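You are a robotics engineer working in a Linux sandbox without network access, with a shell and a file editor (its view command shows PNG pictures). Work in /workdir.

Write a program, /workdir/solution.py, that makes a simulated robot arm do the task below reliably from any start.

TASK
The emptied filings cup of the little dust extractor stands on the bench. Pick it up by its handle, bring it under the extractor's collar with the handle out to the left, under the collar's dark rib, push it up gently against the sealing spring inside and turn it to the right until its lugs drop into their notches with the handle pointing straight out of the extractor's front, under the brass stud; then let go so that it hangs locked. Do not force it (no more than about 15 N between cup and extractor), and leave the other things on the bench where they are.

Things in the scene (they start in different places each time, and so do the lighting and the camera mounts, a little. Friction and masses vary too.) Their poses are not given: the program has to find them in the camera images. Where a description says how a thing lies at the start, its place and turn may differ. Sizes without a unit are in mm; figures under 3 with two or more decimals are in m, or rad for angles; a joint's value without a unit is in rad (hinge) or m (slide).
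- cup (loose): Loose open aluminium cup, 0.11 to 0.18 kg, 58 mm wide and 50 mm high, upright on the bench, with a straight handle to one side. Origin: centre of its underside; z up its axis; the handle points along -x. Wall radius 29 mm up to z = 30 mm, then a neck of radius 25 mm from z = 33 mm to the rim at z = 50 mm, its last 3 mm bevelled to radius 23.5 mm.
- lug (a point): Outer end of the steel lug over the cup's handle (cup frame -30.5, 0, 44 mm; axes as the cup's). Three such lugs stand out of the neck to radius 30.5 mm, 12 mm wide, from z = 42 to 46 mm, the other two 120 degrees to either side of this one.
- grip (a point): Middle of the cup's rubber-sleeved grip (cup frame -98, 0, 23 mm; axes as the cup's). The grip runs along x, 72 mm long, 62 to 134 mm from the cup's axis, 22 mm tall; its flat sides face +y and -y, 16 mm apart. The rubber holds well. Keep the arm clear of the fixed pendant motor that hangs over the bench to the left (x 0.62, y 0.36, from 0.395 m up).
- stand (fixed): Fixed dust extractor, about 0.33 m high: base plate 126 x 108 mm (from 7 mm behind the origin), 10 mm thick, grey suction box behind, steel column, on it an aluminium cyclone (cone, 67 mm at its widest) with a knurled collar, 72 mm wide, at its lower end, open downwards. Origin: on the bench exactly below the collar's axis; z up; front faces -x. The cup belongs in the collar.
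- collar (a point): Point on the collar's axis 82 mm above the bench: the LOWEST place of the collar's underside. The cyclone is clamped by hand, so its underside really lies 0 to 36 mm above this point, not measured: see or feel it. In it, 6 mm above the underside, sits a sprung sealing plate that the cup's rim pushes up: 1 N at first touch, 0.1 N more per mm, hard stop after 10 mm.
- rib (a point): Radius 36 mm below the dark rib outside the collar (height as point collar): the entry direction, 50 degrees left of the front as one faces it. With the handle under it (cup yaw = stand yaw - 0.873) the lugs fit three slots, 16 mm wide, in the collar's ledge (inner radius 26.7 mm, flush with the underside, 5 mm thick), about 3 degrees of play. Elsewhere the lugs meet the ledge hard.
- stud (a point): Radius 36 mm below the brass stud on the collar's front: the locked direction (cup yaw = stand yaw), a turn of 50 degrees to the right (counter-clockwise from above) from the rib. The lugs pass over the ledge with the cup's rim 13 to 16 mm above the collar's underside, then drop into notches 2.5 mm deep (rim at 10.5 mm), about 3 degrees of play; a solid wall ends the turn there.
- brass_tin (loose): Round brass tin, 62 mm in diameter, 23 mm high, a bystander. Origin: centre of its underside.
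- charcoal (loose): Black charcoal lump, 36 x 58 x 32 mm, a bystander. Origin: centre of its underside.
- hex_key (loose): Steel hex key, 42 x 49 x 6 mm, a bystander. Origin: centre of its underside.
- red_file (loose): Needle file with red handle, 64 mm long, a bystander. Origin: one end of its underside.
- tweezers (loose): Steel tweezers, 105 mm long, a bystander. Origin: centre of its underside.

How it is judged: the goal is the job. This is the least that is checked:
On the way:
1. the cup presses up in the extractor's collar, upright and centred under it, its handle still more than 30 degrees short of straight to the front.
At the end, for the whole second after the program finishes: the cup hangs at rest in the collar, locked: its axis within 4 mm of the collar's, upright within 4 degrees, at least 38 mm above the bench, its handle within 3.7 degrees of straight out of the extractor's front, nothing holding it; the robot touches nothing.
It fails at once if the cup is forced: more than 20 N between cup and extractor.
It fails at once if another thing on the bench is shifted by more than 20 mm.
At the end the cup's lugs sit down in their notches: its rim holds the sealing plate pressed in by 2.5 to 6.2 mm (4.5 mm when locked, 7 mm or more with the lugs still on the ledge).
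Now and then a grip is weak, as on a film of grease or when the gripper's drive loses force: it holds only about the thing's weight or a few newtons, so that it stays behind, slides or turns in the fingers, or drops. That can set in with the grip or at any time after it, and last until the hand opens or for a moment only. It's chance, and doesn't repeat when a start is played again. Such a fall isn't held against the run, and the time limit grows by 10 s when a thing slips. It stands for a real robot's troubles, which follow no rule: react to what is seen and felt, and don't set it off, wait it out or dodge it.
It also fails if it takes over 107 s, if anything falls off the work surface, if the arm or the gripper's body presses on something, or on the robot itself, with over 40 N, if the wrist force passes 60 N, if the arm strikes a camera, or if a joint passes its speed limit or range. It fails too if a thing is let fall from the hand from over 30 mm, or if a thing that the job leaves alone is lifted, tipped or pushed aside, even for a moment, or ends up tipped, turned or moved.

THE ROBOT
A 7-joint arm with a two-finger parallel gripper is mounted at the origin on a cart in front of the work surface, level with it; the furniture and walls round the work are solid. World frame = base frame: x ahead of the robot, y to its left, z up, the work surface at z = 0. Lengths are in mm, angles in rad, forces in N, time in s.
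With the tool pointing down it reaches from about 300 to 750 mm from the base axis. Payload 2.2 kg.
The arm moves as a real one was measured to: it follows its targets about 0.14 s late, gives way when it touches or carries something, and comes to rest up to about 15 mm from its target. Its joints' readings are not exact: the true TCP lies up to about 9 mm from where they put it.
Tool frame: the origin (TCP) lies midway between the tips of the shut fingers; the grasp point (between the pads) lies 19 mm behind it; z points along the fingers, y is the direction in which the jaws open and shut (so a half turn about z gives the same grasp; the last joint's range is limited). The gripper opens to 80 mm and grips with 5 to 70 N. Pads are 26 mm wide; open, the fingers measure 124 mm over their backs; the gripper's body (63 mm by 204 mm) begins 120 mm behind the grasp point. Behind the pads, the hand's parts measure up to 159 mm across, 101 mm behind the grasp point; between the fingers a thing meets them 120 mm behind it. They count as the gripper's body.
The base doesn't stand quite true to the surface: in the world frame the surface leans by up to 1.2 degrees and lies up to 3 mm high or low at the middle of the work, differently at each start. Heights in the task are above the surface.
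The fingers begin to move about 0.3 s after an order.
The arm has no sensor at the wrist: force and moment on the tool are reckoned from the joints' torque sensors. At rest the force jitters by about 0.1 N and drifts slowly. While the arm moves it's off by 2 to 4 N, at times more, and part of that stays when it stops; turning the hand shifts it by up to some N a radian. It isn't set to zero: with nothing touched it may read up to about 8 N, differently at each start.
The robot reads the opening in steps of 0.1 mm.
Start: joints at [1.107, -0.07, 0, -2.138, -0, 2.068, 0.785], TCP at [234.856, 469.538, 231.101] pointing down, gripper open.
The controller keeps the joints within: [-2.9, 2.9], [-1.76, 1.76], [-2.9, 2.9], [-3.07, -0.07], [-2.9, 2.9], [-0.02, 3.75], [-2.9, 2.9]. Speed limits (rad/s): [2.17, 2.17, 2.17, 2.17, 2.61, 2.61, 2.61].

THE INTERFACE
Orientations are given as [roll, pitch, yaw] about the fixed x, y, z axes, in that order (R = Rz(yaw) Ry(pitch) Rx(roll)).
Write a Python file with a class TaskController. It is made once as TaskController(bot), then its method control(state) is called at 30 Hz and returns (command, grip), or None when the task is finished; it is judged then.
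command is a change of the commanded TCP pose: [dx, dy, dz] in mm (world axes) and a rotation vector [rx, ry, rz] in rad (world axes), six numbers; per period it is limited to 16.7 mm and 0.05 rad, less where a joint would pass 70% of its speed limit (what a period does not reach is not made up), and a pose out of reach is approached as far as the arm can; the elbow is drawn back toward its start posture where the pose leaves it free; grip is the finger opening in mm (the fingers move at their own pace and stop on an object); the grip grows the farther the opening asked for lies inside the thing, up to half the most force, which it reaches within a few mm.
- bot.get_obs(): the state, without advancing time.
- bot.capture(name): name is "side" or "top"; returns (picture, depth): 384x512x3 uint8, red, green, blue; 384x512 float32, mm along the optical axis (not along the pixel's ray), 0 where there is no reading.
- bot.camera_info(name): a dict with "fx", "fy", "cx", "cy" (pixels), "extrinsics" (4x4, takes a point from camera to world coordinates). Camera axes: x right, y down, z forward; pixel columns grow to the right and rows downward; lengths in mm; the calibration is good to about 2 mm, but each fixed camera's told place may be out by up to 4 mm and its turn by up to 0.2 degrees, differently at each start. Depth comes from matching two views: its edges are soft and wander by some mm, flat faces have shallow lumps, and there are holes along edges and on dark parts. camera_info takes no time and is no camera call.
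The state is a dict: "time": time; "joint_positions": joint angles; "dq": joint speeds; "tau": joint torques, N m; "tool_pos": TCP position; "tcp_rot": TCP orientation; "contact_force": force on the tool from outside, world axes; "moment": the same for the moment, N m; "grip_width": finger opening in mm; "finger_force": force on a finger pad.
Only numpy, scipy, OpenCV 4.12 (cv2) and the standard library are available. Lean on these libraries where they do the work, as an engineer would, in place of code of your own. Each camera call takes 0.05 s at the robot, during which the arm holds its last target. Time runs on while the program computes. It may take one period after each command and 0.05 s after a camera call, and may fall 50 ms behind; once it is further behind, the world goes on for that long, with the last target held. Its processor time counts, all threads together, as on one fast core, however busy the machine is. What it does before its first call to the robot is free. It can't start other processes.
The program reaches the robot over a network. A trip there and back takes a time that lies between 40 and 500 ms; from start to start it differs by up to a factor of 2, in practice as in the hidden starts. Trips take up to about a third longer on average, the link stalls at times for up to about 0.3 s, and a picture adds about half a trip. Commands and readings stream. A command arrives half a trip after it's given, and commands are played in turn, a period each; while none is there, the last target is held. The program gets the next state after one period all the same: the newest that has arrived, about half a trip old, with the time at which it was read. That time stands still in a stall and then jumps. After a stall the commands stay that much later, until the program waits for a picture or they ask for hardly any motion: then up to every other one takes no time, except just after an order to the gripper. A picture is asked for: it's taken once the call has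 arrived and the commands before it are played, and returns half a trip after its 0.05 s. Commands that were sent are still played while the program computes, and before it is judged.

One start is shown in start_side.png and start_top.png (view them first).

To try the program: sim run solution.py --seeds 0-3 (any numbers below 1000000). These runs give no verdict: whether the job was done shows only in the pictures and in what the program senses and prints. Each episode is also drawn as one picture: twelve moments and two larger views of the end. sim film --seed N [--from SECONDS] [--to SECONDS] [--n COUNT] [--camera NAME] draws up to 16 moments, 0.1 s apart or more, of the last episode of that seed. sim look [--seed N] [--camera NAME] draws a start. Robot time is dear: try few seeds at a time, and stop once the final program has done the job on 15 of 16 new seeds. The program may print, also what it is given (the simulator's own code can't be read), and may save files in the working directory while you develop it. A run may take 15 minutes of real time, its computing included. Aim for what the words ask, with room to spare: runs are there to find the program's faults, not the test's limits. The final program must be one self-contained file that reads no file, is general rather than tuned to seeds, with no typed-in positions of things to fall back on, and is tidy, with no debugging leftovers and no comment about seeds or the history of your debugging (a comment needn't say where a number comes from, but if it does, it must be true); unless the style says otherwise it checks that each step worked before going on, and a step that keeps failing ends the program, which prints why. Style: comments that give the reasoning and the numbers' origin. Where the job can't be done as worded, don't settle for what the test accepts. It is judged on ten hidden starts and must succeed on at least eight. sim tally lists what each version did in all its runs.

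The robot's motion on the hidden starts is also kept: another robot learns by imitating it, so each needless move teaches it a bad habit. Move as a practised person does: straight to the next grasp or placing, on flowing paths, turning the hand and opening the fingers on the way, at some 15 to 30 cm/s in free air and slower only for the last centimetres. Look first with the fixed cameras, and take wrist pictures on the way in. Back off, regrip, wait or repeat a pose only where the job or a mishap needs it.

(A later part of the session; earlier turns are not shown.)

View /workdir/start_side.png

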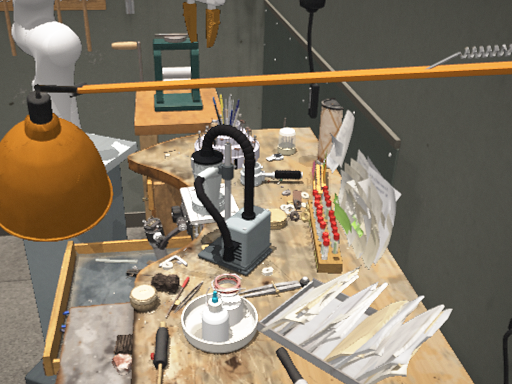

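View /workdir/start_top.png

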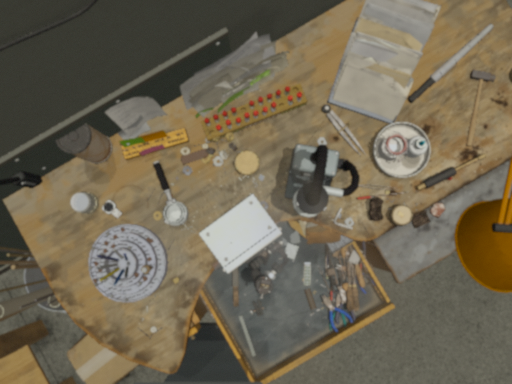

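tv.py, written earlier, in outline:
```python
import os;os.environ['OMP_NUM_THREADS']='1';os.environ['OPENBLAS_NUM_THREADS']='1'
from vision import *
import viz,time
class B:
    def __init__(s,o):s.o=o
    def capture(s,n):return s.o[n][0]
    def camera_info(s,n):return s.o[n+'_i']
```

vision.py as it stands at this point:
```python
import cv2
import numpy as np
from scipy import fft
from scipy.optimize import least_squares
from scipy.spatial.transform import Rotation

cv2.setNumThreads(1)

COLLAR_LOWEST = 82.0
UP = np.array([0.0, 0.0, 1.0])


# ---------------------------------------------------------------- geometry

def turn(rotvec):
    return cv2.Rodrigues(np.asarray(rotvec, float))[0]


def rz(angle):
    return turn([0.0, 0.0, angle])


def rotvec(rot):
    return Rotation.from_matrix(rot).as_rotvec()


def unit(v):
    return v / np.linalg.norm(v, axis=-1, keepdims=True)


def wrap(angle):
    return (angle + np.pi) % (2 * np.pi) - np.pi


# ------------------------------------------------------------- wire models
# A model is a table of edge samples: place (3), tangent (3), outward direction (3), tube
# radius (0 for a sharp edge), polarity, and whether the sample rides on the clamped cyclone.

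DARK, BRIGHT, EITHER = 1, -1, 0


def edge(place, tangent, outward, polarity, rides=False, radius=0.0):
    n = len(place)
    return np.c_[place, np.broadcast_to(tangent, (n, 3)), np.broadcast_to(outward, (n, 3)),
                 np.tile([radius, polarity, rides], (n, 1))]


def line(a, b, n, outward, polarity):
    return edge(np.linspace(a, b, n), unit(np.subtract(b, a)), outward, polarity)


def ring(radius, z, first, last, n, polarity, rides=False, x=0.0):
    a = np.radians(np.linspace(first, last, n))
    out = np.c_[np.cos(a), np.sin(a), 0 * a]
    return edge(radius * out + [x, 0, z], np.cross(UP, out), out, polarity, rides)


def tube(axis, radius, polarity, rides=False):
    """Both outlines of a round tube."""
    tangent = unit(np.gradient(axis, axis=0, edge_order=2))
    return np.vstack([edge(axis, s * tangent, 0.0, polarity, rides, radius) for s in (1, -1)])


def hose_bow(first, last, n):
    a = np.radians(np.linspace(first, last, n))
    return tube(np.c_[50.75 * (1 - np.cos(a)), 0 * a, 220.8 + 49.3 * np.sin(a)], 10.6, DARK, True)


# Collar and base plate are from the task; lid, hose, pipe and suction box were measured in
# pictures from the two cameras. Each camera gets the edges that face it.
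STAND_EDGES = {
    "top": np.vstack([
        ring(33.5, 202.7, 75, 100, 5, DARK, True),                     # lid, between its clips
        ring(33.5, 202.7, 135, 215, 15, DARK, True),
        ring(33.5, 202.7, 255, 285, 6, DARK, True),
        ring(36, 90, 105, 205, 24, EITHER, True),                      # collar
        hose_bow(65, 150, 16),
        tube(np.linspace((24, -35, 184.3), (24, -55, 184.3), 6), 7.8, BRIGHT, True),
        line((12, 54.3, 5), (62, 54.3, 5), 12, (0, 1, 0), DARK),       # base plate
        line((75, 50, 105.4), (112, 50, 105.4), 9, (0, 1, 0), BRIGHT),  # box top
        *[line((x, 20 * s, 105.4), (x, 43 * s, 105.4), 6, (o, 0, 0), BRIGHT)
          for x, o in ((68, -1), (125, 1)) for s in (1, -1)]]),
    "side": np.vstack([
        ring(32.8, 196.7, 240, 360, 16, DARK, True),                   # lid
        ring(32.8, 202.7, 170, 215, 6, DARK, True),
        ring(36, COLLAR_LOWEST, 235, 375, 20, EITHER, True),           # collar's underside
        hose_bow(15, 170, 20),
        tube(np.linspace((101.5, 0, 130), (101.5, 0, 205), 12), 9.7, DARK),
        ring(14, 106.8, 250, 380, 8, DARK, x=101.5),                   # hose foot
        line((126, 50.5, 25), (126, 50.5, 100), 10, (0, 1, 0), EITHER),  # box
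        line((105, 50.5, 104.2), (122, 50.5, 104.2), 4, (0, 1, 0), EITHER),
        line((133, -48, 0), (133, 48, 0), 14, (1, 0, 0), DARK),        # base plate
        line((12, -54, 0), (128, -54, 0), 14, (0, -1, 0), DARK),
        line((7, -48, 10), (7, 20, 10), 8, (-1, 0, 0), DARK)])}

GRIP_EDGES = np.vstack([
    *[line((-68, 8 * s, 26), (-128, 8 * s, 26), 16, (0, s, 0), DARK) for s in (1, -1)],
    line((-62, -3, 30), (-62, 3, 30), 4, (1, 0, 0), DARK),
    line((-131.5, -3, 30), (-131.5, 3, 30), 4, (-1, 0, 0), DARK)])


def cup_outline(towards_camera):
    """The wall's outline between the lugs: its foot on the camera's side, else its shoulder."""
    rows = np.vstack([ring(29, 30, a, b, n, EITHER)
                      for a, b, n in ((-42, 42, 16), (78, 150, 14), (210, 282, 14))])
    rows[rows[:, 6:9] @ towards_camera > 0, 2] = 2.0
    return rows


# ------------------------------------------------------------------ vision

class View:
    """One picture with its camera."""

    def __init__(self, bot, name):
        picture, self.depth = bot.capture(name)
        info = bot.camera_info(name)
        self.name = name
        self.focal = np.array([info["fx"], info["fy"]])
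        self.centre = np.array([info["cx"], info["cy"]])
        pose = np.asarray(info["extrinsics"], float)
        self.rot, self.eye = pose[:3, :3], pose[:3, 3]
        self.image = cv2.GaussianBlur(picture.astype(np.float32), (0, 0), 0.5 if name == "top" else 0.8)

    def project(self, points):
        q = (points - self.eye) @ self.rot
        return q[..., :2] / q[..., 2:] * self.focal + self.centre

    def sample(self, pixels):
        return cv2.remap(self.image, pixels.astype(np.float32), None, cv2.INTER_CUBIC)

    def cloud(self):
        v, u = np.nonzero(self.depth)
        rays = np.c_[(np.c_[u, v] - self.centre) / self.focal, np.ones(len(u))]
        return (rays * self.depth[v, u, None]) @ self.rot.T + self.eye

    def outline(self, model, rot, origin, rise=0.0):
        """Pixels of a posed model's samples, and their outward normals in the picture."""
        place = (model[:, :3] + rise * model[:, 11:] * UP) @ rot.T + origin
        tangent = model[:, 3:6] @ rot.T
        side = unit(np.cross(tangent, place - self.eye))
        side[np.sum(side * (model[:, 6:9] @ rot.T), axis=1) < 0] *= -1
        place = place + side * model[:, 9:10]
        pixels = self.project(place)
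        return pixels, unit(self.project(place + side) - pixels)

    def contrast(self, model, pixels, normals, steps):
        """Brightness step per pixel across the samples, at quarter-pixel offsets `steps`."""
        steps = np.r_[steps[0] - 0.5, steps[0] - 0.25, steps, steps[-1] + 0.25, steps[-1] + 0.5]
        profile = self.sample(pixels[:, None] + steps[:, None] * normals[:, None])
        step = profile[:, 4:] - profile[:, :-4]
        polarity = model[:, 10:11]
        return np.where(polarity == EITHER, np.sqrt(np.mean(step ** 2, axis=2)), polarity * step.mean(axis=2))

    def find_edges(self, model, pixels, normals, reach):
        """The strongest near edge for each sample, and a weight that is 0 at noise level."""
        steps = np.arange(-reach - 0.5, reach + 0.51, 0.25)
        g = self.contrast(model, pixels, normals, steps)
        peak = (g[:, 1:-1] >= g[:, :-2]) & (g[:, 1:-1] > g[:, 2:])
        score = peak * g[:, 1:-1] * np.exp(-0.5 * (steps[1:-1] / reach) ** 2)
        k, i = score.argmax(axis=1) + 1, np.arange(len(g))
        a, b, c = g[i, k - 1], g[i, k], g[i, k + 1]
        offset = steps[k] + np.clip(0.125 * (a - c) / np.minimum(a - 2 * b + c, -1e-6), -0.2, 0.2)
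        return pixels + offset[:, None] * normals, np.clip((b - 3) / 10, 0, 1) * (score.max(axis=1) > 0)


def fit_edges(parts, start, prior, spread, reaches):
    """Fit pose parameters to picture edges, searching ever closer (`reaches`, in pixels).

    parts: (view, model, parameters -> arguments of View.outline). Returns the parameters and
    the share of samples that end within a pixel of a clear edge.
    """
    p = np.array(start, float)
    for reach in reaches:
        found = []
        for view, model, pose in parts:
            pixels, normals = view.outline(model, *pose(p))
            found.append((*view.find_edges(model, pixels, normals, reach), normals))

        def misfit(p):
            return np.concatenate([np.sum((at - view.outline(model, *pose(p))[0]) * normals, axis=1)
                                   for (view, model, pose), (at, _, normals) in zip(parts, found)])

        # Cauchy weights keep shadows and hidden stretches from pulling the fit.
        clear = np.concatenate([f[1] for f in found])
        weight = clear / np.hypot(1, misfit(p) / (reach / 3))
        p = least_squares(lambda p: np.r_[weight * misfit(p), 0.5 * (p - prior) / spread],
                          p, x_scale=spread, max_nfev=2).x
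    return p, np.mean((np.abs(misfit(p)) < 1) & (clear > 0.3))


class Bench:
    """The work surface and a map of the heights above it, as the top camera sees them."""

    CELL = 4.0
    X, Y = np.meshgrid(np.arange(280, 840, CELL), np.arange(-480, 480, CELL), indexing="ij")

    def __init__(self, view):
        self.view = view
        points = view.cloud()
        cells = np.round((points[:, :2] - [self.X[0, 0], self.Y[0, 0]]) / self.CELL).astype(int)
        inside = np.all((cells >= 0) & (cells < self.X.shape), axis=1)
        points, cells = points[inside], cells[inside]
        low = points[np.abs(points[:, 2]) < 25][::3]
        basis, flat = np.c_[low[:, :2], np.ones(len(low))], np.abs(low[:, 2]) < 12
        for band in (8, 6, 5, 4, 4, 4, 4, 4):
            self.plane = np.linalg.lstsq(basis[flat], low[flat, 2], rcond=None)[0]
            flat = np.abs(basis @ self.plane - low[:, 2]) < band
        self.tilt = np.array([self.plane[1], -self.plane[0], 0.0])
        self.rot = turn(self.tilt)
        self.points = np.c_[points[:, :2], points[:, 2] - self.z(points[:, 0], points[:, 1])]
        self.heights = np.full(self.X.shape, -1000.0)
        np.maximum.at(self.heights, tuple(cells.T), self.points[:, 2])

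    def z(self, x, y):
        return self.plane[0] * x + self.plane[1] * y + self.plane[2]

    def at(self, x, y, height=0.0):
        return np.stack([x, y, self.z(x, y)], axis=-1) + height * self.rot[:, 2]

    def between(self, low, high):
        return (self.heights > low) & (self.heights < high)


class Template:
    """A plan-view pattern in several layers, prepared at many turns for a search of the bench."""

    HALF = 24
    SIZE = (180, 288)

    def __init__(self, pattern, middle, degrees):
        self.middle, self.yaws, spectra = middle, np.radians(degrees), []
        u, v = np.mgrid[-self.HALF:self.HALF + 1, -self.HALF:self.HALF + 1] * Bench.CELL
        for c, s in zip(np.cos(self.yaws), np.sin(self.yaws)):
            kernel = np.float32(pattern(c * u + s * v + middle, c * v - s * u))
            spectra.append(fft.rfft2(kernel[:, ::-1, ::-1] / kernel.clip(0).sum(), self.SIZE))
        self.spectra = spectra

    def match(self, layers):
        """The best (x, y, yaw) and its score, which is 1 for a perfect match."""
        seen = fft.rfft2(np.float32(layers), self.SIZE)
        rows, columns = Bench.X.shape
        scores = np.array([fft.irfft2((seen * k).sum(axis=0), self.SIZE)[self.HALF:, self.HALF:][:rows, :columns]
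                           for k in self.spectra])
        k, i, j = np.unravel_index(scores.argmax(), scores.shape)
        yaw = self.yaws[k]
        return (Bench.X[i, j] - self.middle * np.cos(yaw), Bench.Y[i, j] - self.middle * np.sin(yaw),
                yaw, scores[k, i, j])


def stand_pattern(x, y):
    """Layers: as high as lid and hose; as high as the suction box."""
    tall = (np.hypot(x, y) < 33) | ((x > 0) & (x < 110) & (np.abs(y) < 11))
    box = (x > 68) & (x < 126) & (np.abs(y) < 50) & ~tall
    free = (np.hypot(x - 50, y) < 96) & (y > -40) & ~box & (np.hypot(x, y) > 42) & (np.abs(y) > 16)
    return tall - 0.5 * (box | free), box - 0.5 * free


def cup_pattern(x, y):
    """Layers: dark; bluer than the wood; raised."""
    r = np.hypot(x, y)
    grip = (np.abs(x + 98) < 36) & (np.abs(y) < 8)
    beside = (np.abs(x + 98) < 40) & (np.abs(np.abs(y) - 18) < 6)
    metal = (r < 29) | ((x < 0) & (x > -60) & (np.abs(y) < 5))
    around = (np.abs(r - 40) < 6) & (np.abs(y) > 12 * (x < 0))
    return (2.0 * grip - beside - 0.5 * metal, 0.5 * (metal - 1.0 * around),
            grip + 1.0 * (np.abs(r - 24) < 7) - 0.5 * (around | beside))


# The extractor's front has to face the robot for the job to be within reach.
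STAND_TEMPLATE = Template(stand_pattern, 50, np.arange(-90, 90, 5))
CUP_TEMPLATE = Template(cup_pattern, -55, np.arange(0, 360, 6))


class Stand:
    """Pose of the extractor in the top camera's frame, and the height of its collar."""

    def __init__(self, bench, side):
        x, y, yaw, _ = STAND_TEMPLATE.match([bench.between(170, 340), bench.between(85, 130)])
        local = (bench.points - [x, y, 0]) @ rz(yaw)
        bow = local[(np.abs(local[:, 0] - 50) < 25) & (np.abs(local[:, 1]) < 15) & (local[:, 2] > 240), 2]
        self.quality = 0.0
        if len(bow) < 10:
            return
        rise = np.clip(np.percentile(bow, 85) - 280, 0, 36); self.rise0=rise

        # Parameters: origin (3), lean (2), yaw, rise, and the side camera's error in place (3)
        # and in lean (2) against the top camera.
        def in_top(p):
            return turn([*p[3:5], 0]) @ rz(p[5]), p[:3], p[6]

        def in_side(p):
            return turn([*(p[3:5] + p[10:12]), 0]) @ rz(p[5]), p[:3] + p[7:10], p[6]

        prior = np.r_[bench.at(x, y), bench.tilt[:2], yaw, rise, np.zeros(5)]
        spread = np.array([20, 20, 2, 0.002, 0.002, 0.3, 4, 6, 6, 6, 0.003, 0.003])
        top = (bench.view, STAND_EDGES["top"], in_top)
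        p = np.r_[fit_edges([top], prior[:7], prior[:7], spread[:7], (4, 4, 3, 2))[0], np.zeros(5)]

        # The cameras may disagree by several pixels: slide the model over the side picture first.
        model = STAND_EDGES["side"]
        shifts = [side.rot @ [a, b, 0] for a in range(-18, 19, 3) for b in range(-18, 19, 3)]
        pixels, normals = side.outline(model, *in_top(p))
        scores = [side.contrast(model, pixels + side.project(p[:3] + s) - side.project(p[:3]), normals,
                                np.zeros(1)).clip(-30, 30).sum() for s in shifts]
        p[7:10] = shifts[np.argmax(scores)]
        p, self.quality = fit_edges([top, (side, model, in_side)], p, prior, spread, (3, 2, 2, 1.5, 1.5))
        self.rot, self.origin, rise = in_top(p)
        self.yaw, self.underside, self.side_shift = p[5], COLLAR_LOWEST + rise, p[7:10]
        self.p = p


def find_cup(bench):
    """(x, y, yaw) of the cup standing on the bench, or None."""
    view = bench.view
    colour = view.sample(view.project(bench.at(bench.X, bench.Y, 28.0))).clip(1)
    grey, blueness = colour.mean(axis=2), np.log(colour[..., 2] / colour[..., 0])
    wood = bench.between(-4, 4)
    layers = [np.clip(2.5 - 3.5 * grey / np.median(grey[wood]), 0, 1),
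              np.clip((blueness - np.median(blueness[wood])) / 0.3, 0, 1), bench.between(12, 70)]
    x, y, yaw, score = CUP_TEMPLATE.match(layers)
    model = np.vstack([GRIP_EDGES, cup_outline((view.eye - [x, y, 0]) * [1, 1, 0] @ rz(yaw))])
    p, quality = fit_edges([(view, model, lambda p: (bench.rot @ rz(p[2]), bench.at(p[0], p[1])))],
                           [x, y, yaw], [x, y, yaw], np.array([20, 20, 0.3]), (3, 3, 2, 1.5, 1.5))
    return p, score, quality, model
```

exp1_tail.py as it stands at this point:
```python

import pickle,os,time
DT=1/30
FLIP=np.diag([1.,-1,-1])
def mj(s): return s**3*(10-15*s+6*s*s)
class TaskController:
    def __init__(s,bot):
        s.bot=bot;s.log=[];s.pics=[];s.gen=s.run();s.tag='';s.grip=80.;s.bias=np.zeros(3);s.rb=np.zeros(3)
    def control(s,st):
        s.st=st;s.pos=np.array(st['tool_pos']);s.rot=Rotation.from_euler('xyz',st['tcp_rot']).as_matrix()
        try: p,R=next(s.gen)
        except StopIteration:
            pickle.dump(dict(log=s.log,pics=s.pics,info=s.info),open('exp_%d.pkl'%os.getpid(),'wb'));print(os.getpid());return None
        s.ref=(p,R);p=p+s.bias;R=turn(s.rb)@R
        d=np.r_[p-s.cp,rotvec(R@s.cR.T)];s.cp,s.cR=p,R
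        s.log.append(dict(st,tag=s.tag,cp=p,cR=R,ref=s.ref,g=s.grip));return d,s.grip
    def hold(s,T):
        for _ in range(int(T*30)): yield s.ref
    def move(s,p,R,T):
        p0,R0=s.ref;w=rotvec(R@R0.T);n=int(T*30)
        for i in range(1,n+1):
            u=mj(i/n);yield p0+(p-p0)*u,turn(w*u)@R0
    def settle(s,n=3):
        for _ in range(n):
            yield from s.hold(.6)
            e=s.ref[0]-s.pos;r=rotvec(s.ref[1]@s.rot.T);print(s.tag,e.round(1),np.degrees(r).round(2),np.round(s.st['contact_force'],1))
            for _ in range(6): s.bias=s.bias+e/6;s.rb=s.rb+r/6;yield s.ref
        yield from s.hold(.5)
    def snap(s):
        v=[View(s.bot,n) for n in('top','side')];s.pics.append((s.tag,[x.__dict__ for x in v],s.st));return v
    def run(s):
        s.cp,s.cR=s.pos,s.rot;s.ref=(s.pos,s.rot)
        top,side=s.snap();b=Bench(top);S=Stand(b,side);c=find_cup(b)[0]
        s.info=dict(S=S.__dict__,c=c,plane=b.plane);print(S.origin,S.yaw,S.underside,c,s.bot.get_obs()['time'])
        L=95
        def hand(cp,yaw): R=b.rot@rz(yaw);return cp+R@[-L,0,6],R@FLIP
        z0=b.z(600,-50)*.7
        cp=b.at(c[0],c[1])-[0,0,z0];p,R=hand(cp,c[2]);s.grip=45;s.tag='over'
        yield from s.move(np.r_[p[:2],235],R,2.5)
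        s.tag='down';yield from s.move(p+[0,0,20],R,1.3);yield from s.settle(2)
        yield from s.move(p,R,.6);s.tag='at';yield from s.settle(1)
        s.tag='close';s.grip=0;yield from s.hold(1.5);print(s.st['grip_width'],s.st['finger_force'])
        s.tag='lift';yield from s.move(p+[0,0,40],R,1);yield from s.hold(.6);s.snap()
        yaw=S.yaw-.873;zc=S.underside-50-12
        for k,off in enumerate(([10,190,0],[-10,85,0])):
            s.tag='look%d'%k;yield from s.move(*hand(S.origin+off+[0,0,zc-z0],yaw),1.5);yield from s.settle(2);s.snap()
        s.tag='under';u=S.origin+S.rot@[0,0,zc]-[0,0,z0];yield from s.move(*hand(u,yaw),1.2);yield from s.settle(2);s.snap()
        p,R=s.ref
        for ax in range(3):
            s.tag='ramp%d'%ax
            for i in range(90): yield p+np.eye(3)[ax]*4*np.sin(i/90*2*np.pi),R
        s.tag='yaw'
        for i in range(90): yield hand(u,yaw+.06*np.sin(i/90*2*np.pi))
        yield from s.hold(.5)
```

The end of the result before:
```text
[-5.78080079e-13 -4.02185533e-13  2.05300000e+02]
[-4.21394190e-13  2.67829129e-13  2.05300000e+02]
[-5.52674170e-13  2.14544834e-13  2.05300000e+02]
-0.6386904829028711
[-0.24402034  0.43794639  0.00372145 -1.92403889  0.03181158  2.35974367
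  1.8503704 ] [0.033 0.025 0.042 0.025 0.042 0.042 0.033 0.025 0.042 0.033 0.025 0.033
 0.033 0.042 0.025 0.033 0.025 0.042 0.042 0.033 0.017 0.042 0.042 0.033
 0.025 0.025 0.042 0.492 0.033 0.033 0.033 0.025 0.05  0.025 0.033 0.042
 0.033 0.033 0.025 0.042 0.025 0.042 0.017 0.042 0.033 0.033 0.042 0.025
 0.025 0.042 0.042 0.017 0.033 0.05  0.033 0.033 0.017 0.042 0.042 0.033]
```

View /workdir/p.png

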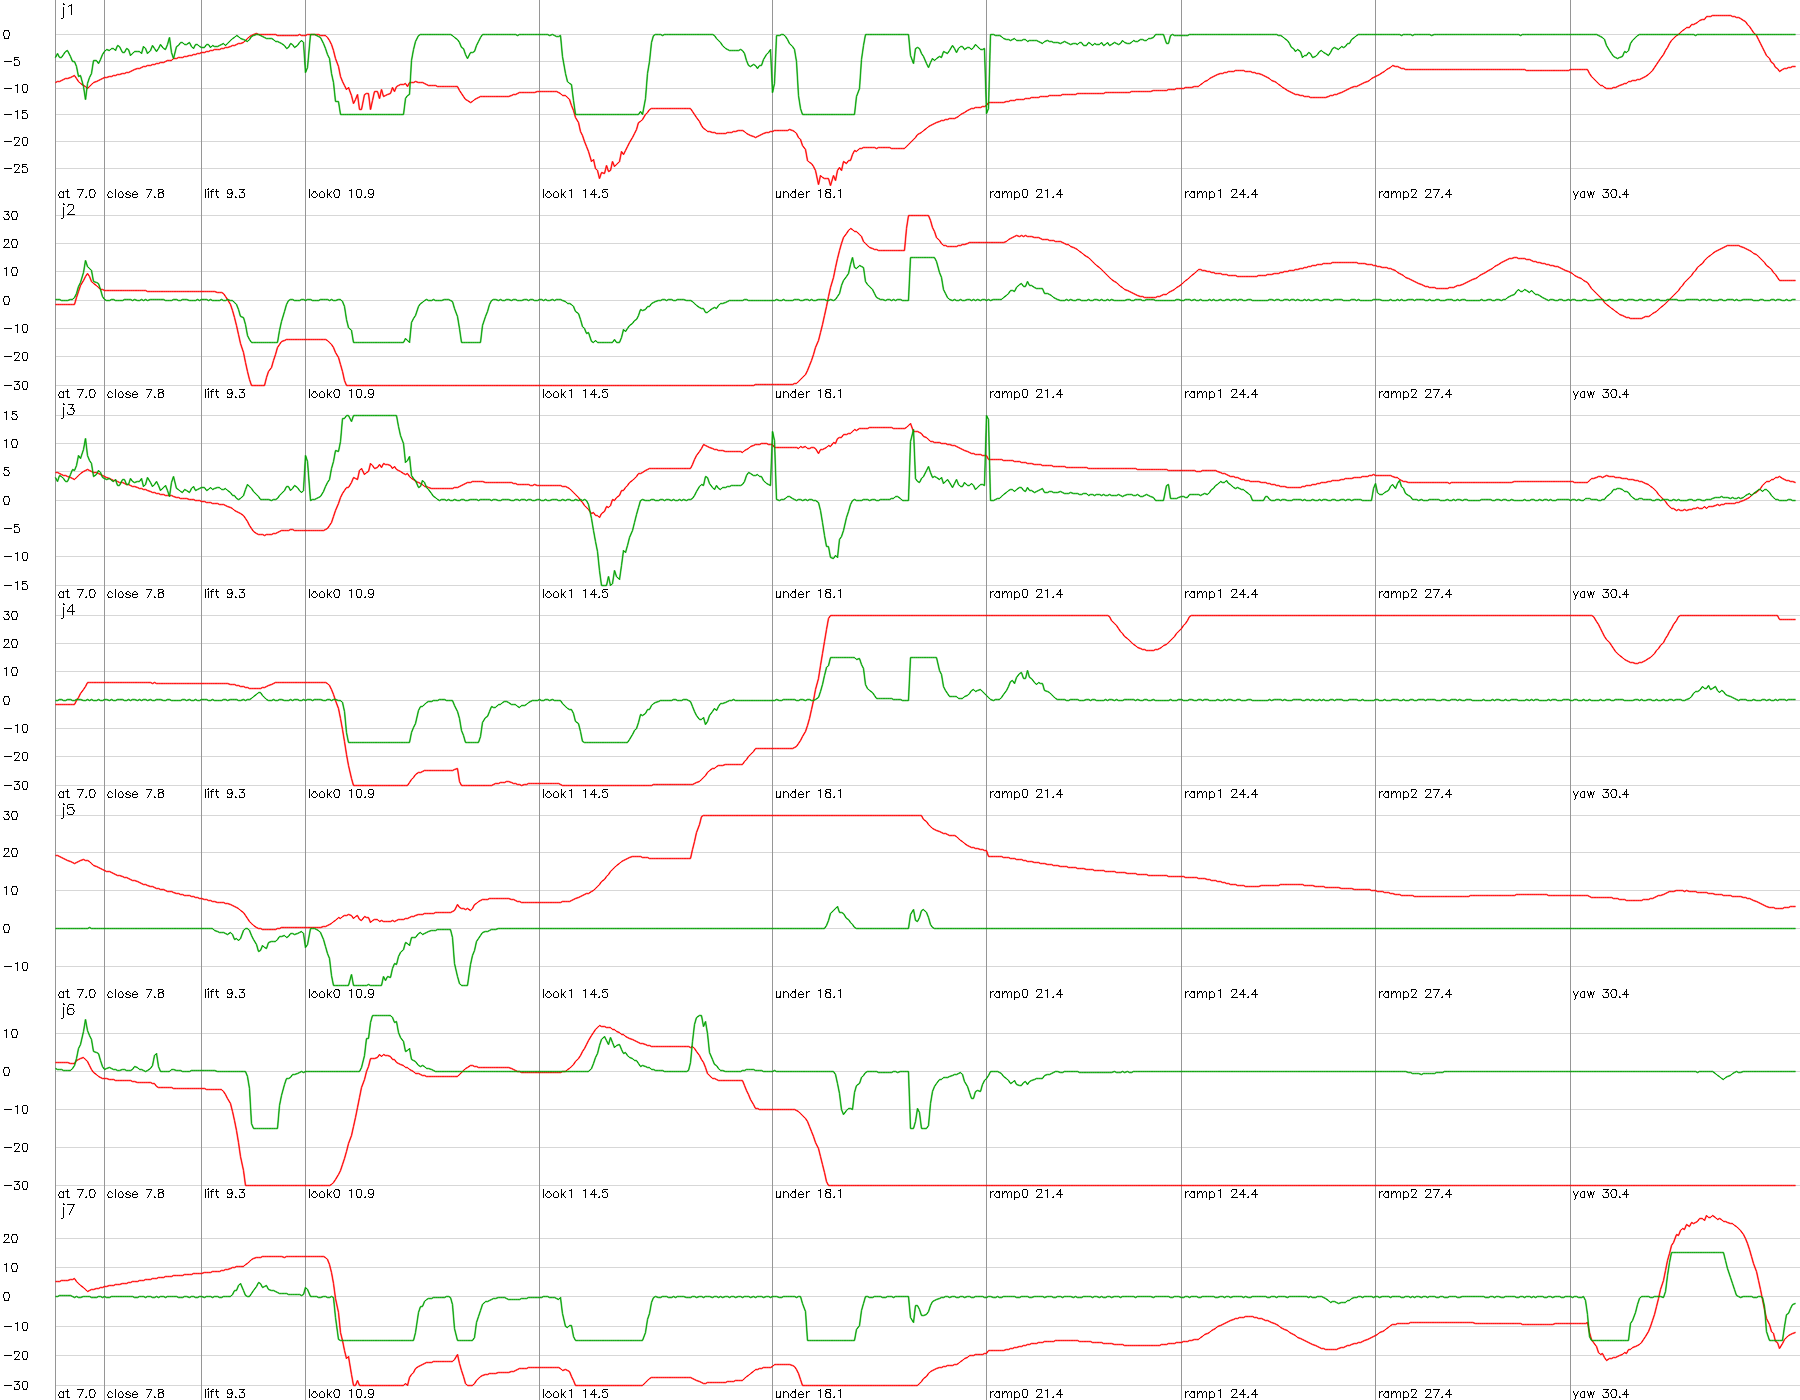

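```bash
cd /workdir; python3 - <<'E'
s=open('vision.py').read()
s=s.replace("DARK, BRIGHT, EITHER = 1, -1, 0","DARK, BRIGHT, EITHER, BLUER = 1, -1, 0, 2")
s=s.replace("""        return np.where(polarity == EITHER, np.sqrt(np.mean(step ** 2, axis=2)), polarity * step.mean(axis=2))
""","""        hue = 150 * blueness(profile)
        return np.select([polarity == EITHER, polarity == BLUER],
                         [np.sqrt(np.mean(step ** 2, axis=2)), hue[:, :-4] - hue[:, 4:]],
                         polarity * step.mean(axis=2))
""")
s=s.replace("class View:",'''def blueness(colour):
    """Tells bare metal from wood, in light and in shadow."""
    return np.log((colour[..., 2].clip(0) + 5) / (colour[..., 0].clip(0) + 5))


class View:''')
s=s.replace("ring(29, 30, a, b, n, EITHER)","ring(29, 30, a, b, n, BLUER)").replace("percentile(bow, 85) - 280","percentile(bow, 85) - 277")
s=s.replace("grey, blueness = colour.mean(axis=2), np.log(colour[..., 2] / colour[..., 0])","grey, hue = colour.mean(axis=2), blueness(colour)").replace("(blueness - np.median(blueness[wood]))","(hue - np.median(hue[wood]))")
s+='''

def see_held_cup(view, rot, origin):
    model = cup_outline((view.eye - origin) * [1, 1, 0] @ rot)
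    pixels, normals = view.outline(model, rot, origin)
    shifts = np.array([(a, b, 0) for a in range(-16, 17, 2) for b in range(-16, 17, 2)], float)
    moved = (pixels + (view.project(origin + shifts) - view.project(origin))[:, None]).reshape(-1, 2)
    n = len(shifts)
    scores = view.contrast(np.tile(model, (n, 1)), moved, np.tile(normals, (n, 1)), np.zeros(1))
    start = shifts[scores.clip(-15, 15).reshape(n, -1).sum(axis=1).argmax(), :2]
    p, quality = fit_edges([(view, model, lambda p: (rot, origin + [*p, 0]))], start, start, np.full(2, 10.0), (2, 1.5, 1.5))
    pts = (view.cloud() - origin - [*p, 0]) @ rot
    r = np.hypot(pts[:, 0], pts[:, 1])
    return p, quality, model, np.percentile(pts[r < 27, 2], [25, 50, 75, 90]), np.median(pts[r < 12, 2])
'''
open('vision.py','w').write(s)
E
python3 tv.py | cut -c60- ; cat > th.py <<'E'
from tv import *
import pickle,sys
o=pickle.load(open(sys.argv[1],'rb'));T=[]
for tag,vs,st in o['pics'][1:]:
    if tag not in('lift','look0','look1'):continue
    v=View.__new__(View);v.__dict__.update(vs[0]);R=Rotation.from_euler('xyz',st['tcp_rot']).as_matrix()@np.diag([1,-1,-1]);og=st['tool_pos']-R@[-95,0,6]
    p,q,m,*h=see_held_cup(v,R,og);print(tag,p.round(1),q,h);T.append(over(v,m,(R,og+[*p,0]),25,10))
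for oo in viz.load():
    v=View(B(oo),'top');b=Bench(v);c=find_cup(b)[0];p,q,m,*h=see_held_cup(v,b.rot@rz(c[2]),b.at(c[0],c[1]));print(p.round(1),q.round(2),h[0].round(1),h[1].round(1))
cv2.imwrite('t2.png',np.hstack(T))
E
python3 th.py exp_1320.pkl
```

View /workdir/t2.png

```text
-3.1  0.9] | cup [634.  62.] 269.0 0.87 0.75
 2.6 -4.6] | cup [598. 129.] 83.0 0.86 0.98
 -3. ] | cup [628.  17.] 257.0 0.8 0.77
4.1 -4.7] | cup [601. 136.] 67.0 0.84 0.86
 -1.2  5.9] | cup [640.  60.] 286.0 0.84 0.96
2.   0.3] | cup [549.  46.] 113.0 0.83 0.99
.4 0.4] | cup [559.  52.] 206.0 0.79 0.9
-0.9 -4.2] | cup [609. 137.] 75.0 0.82 0.94
   1.2   1.1] | cup [642. 164.] 70.0 0.84 0.9
4.  -2.4] | cup [641. 152.] 65.0 0.86 0.99
  1.   0.3] | cup [633.  44.] 259.0 0.79 1.0
 3.2 4.8] | cup [578.  78.] 89.0 0.78 0.77
4  0.2] | cup [580.  19.] 247.0 0.8 0.87
  1.1  2.6] | cup [659. 193.] 97.0 0.72 0.92
-3.6  1.6] | cup [613. 130.] 120.0 0.85 0.87
1.3 -3.6] | cup [564.  65.] 204.0 0.8 0.99
3.2 -2.5] | cup [599.  87.] 122.0 0.82 0.92
2.7 -1.6] | cup [603.  24.] 257.0 0.83 0.9
-1.1 10.3] | cup [607. 101.] 43.0 0.88 0.85
 -3.3  3.6] | cup [649. 100.] 275.0 0.8 1.0
1  0.1  0.1  0.   0.   0.   0.1  0.3  0.1  0.1  0.1  0.1  0.2  0.1  0.1  0.1  0.1  0.2  0.1  0.1  0.1 -0.5
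5  0.5  0.4  0.4  0.5  0.5  0.4  0.3  0.4  0.5  0.7  1.   0.7  0.5  0.6  0.6  0.6  0.5  0.4  0.4  0.4  0.4
5  0.5  0.6  0.6  0.4  0.4  0.7] [0.4 0.4 0.4 0.4 0.4 0.4 0.5 0.6 0.5 0.4 0.6 0.5 0.5 0.5 0.5 0.6 0.4 0.4 0.5 0.6 0.5 0.4 0.6 0.6 0.6 0.4 0.4 0.4 0.3 0.3 0.4 0.4 0.3 0.3 0.3 0.3 0.2 0.2 0.2 0.2 1.  0.6
5 0.3 0.3 0.2 0.2 0.2 0.2 0.2 0.2 0.2 0.3 0.3 0.3 0.3 0.7 0.3 0.3 0.3 0.3 0.3 0.3 0.4 0.4 0.4 0.4 0.4 0.4 0.4]
lift [-2.1 -2.3] 0.6363636363636364 [array([ 8.08438667, 14.91974279, 22.74892013, 28.42873889]), np.float64(10.648461046789738)]
look0 [ 2.3 -2.5] 0.5909090909090909 [array([ 3.46094653, 10.726735  , 18.44321064, 23.44869075]), np.float64(2.079762654340382)]
look1 [ 6.  -2.3] 0.6363636363636364 [array([10.34678773, 16.75325461, 22.81769787, 27.94613217]), np.float64(8.744611429818812)]
[ 0.3 -0.3] 0.89 [10.3 19.2 26.7 30.7] 7.5
[0.  0.5] 1.0 [11.1 18.8 24.7 29.5] 8.0
[-2.4 -0.8] 0.61 [ 8.  16.6 24.9 28.6] 8.6
[0.  0.6] 0.95 [ 3.7 12.1 21.7 26.9] 3.1
[ 0.2 -0.3] 0.93 [ 5.9 15.4 22.8 27.9] 3.6
[-0.1  0.2] 0.98 [ 8.9 17.9 23.9 28.9] 5.7
[-1.3  0.2] 0.89 [10.1 19.4 26.  30. ] 8.7
[0.2 0.4] 0.91 [ 6.4 14.6 23.4 28. ] 4.7
[0.2 0.5] 0.91 [ 9.1 17.9 25.6 33.3] 8.3
[0.2 0.4] 1.0 [13.9 23.  28.4 32.9] 10.4
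[ 0. -0.] 1.0 [11.6 19.1 25.1 30.2] 8.6
[3.  2.6] 0.68 [ 6.8 12.9 20.7 25.4] 6.2
[-0.2 -0.5] 0.68 [ 6.4 16.5 23.6 28.3] 5.1
[-0.1  1. ] 0.89 [ 8.2 16.7 25.9 32. ] 6.5
[-0.6  0.7] 0.93 [13.2 22.2 29.1 32.8] 8.5
[-0.1  0. ] 0.98 [ 8.4 18.3 25.9 29.7] 6.1
[-1.1  0.4] 0.93 [ 2.8 10.5 21.6 25.7] 0.8
[-1.1  0.3] 0.86 [ 5.6 13.3 20.7 25.2] 3.8
[0.3 0.5] 0.89 [ 5.1 13.7 20.7 28.3] 2.4
[0.1 0.1] 1.0 [ 7.1 15.8 22.1 26. ] 5.3
```

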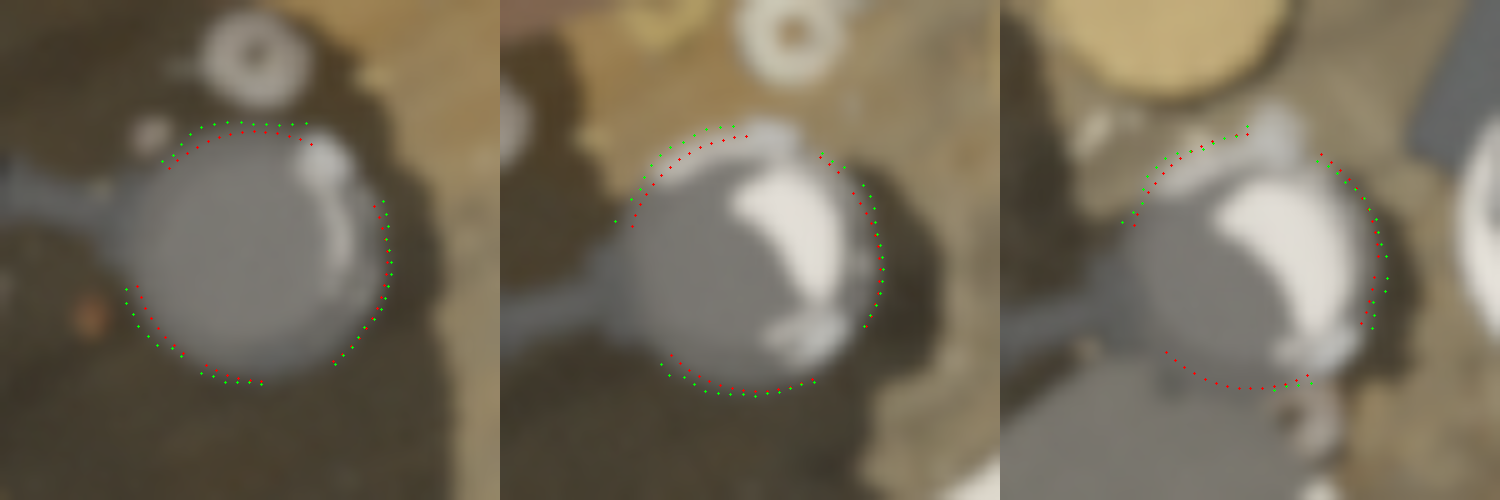

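```bash
cd /workdir; python3 - <<'E'
s=open('vision.py').read()
s=s.replace("        hue = 150 * blueness(profile)\n","        hue = 1.5 * (self.white * profile[..., 2] - profile[..., 0])\n")
s=s.replace("        self.image = cv2.G","        self.white = 1.0\n        self.image = cv2.G")
s=s.replace("    def cloud(self):",'''    def balance_on(self, point):
        """Take the metal round this point as neutral, whatever the colour of the light."""
        red, _, blue = self.sample(self.project(point) + np.mgrid[-5:6, -5:6].T).mean(axis=(0, 1))
        self.white = red / max(blue, 1.0)

    def cloud(self):''')
s=s.replace("    model = np.vstack([GRIP_EDGES, cup","    view.balance_on(bench.at(x, y, 30.0))\n    model = np.vstack([GRIP_EDGES, cup")
s=s.replace("    pixels, normals = view.outline(model, rot, origin)\n","    view.balance_on(origin + 30 * UP)\n    pixels, normals = view.outline(model, rot, origin)\n")
open('vision.py','w').write(s)
E
python3 tv.py | tail -4 ; python3 th.py exp_1320.pkl
```

View /workdir/t2.png

```text
[ 0.1  0.1  0.   0.2  0.1  0.2  0.1  0.   0.1  0.2  0.1  0.1  0.1  0.1  0.  -0.   0.  -0.   0.2  0.1  0.1  0.1  0.1  0.2  0.2  0.2  0.1 -0.   0.2  0.1  0.1  0.1 -0.3
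 -0.4 -0.4 -0.4  0.1  0.1  0.1  0.1  0.7  0.4  0.3  0.3  0.4  0.3  0.3  0.4  0.3  0.4  0.4  0.3  0.3  0.4  0.5  0.8  0.6  0.4  0.5  0.5  0.4  0.4  0.4  0.3  0.3  0.3
  0.2  0.2  0.2  0.3  0.6  0.3  0.3  0.5  0.3  0.4  0.4  0.4  0.6  0.5  0.5  0.4  0.3  0.5] [0.4 0.3 0.4 0.4 0.4 0.4 0.5 0.6 0.5 0.4 0.6 0.5 0.5 0.5 0.5 0.6 0.5 0.4 0.5 0.6 0.5 0.5 0.6 0.6 0.6 0.4 0.4 0.6 0.4 0.3 0.4 0.4 0.2 0.3 0.2 0.3 0.2 0.1 0.1 0.2 0.6 0.3
 0.4 0.6 0.4 0.4 0.4 0.3 0.3 0.2 0.2 0.2 0.5 0.2 0.3 0.7 0.5 0.3 0.3 0.2 0.2 0.2 0.2 0.2 0.2 0.5 0.1 0.2 0.2 0.3 0.6 0.3 0.3 0.2 0.3 0.2 0.3 0.3 0.4 0.5 0.5 0.4 0.4 0.4]
lift [-0.1 -2.3] 0.75 [array([ 9.10472081, 15.73654219, 22.89335082, 28.64251883]), np.float64(9.840447748566618)]
look0 [ 4.  -1.4] 0.8181818181818182 [array([ 4.35132699, 11.46995965, 18.96886544, 24.13582905]), np.float64(1.8339547175961932)]
look1 [ 5.6 -1.8] 0.7272727272727273 [array([10.21952773, 16.75253215, 22.7783772 , 27.79371308]), np.float64(8.875943882776019)]
[-0.2  0.3] 0.86 [10.2 19.3 26.9 30.7] 7.7
[0.  0.4] 1.0 [11.1 19.1 24.8 29.7] 8.0
[-1.8 -2. ] 0.61 [ 7.9 16.6 24.9 28.5] 9.1
[0.1 0.3] 0.98 [ 3.7 12.1 22.  26.9] 3.4
[ 0.3 -0.5] 0.95 [ 5.9 15.4 22.7 27.8] 4.2
[ 0.1 -0. ] 0.95 [ 8.8 17.9 24.2 29.4] 6.2
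[-1.  -0.2] 0.93 [ 9.5 19.2 25.9 30. ] 8.8
[0.1 0.2] 0.95 [ 6.4 14.7 23.4 28.6] 5.0
[-0.1  0.4] 1.0 [ 9.1 17.7 25.6 33.5] 8.4
[0.1 0.3] 1.0 [14.1 23.2 28.8 33.9] 10.3
[0.1 0.1] 1.0 [11.6 19.1 25.3 30.3] 8.6
[0.6 1.3] 0.89 [ 6.8 13.  21.5 26.6] 6.2
[ 0.  -0.4] 0.86 [ 6.6 16.8 23.6 28.4] 5.1
[-0.1  1. ] 0.95 [ 8.5 16.9 26.4 32.5] 6.5
[-0.4  0.5] 0.91 [13.2 22.3 29.1 33. ] 8.4
[-0.2 -0. ] 1.0 [ 8.4 18.1 25.8 29.6] 6.1
[-0.7  0.2] 0.98 [ 2.8 10.6 22.1 26.4] 1.1
[-1.1  0.2] 0.86 [ 5.5 12.9 20.5 25.1] 4.1
[0.2 0.4] 0.86 [ 5.4 14.1 21.1 29. ] 2.4
[ 0.2 -0.2] 1.0 [ 7.  15.5 22.1 25.9] 5.4
```

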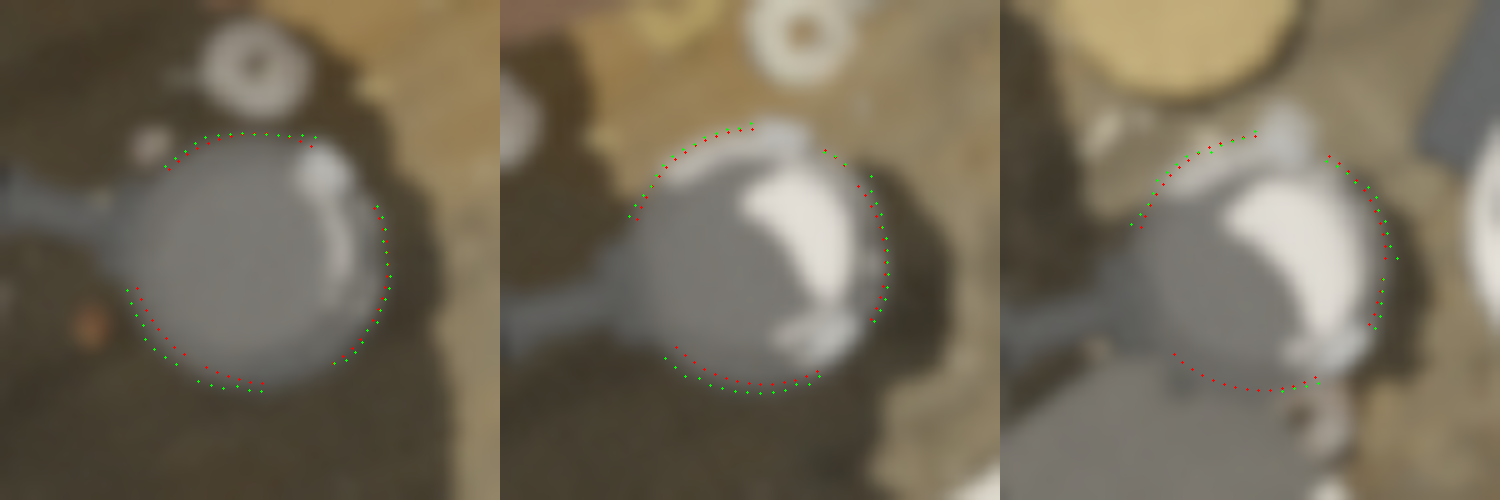

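```bash
cd /workdir; sed -i 's/ring(29, 30, a, b, n, BLUER)/ring(30, 30, a, b, n, BLUER)/' vision.py; python3 - <<'E'
s=open('exp1_tail.py').read()
a=s.index("        yield from s.move(np.r_[p[:2],235]")
s=s[:a]+'''        if abs(wrap(c[2]-1.1))>np.pi/2: FLIP[:]=np.diag([-1.,1,-1])
        p,R=hand(cp,c[2])
        yield from s.move(np.r_[p[:2],235],R,2.8)
        s.tag='down';yield from s.move(p+[0,0,20],R,1.3);yield from s.settle(1)
        yield from s.move(p,R,.6);s.tag='at';yield from s.settle(1)
        s.tag='close';s.grip=0;yield from s.hold(1.);dz=s.pos[2]-p[2];print(dz)
        s.tag='lift';yield from s.move(p+[0,0,45],R,1)
        yaw=S.yaw-.873;zc=S.underside-50-12;z0-=dz
        P0=np.array([590,-40,90.])
        s.tag='go';yield from s.move(*hand(P0,yaw),2);s.bias[:]=0;s.rb[:]=0
        for k,(d,w,T) in enumerate([([40,0,0],0,1.5),([0,0,30],0,1.5),([-40,0,0],0,1.5),([0,-40,0],0,1.5),([0,0,-30],0,1.5),([0,40,0],.5,1.5),([20,20,20],-.5,1.2),([-20,-20,-20],0,1.)]):
            s.tag='id%d'%k;P0=P0+d;yaw+=w;yield from s.move(*hand(P0,yaw),T);yield from s.hold(.3)
        s.tag='look1';yield from s.move(*hand(S.origin+[10,90,zc-z0],yaw),1.5);yield from s.settle(1);v=s.snap()[0]
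        Rc=s.rot@FLIP;off,q,*_=see_held_cup(v,Rc,s.pos-Rc@[-L,0,6]);print('off',off,q)
        s.tag='under';u=S.origin+S.rot@[0,0,zc]-[*off,z0];s.info['u']=u;yield from s.move(*hand(u,yaw),1.2);yield from s.settle(2);s.snap()
        s.tag='up';f0=np.array(s.st['contact_force']);z=0
        while z<45 and s.st['contact_force'][2]-f0[2]>-6:
            z+=5/30;e=s.ref[0]-s.pos;s.bias[:2]+=e[:2]*1.5/30*(s.pos[2]-u[2]-6<12);yield hand(u+[0,0,z],yaw)
        yield from s.hold(.6);print('rim',s.pos[2]-u[2]-6-12,'cmd',z-12);s.snap()
        rim=s.pos[2]-u[2]-6-12
        if rim>10:
            s.tag='turn'
            for i in range(150):
                if abs(s.st['moment'][2]-s.log[-i-1]['moment'][2])>1.0: print('mz');break
                yield hand(u+[0,0,z-2],yaw+.873*mj(i/149))
            yield from s.hold(.6);s.snap();s.tag='lower';p,R=s.ref
            for i in range(120): yield p-[0,0,i/6],R
            yield from s.hold(.4);s.snap();s.tag='open';s.grip=45;yield from s.hold(1);yield from s.move(p+[0,0,70],R,1);s.snap()
'''
open('exp2_tail.py','w').write(s)
E
cat vision.py exp2_tail.py > exp2.py; sim run exp2.py --seeds 2
```

```text
seed 2: ran (59.43 s, 0.62 s of it while the program computed)
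  peaks (forces smoothed over 0.04 s; joint_speed as a share of its limit): {'wrist_N': 3.7, 'joint_speed': 0.58}
  printed:
    [ 567.63740479 -249.86564528    0.90474157] -0.40934136536379434 104.66694333602399 [600.99279709 135.91853123   1.17378838] 0.85
    down [2.3 0.7 4.5] [ 0.83 -0.51  0.35] [-1.6 -0.1 -0.7]
    at [-1.3 -3.9 -4.5] [-0.97  0.07  0.36] [-1.5  0.5 -0.9]
    1.0687118294310256
    look1 [ 2.4 -0.3  2.2] [  0.63  -0.61 -25.97] [-3.3 -1.9 -2.5]
    off [-3.24063764  9.27139917] 0.7727272727272727
    under [ 4.4 -0.7  0.8] [ 0.76  0.37 -8.84] [-3.7 -1.2 -3.5]
    under [-0.1 -0.9 -0.4] [-0.    0.57 -2.64] [-5.4 -0.5 -4. ]
    rim 21.77316485771796 cmd 33.166666666666565
    1468
seed 2 drawn, picture: /workdir/pics/film_22_2.png
1 run
```

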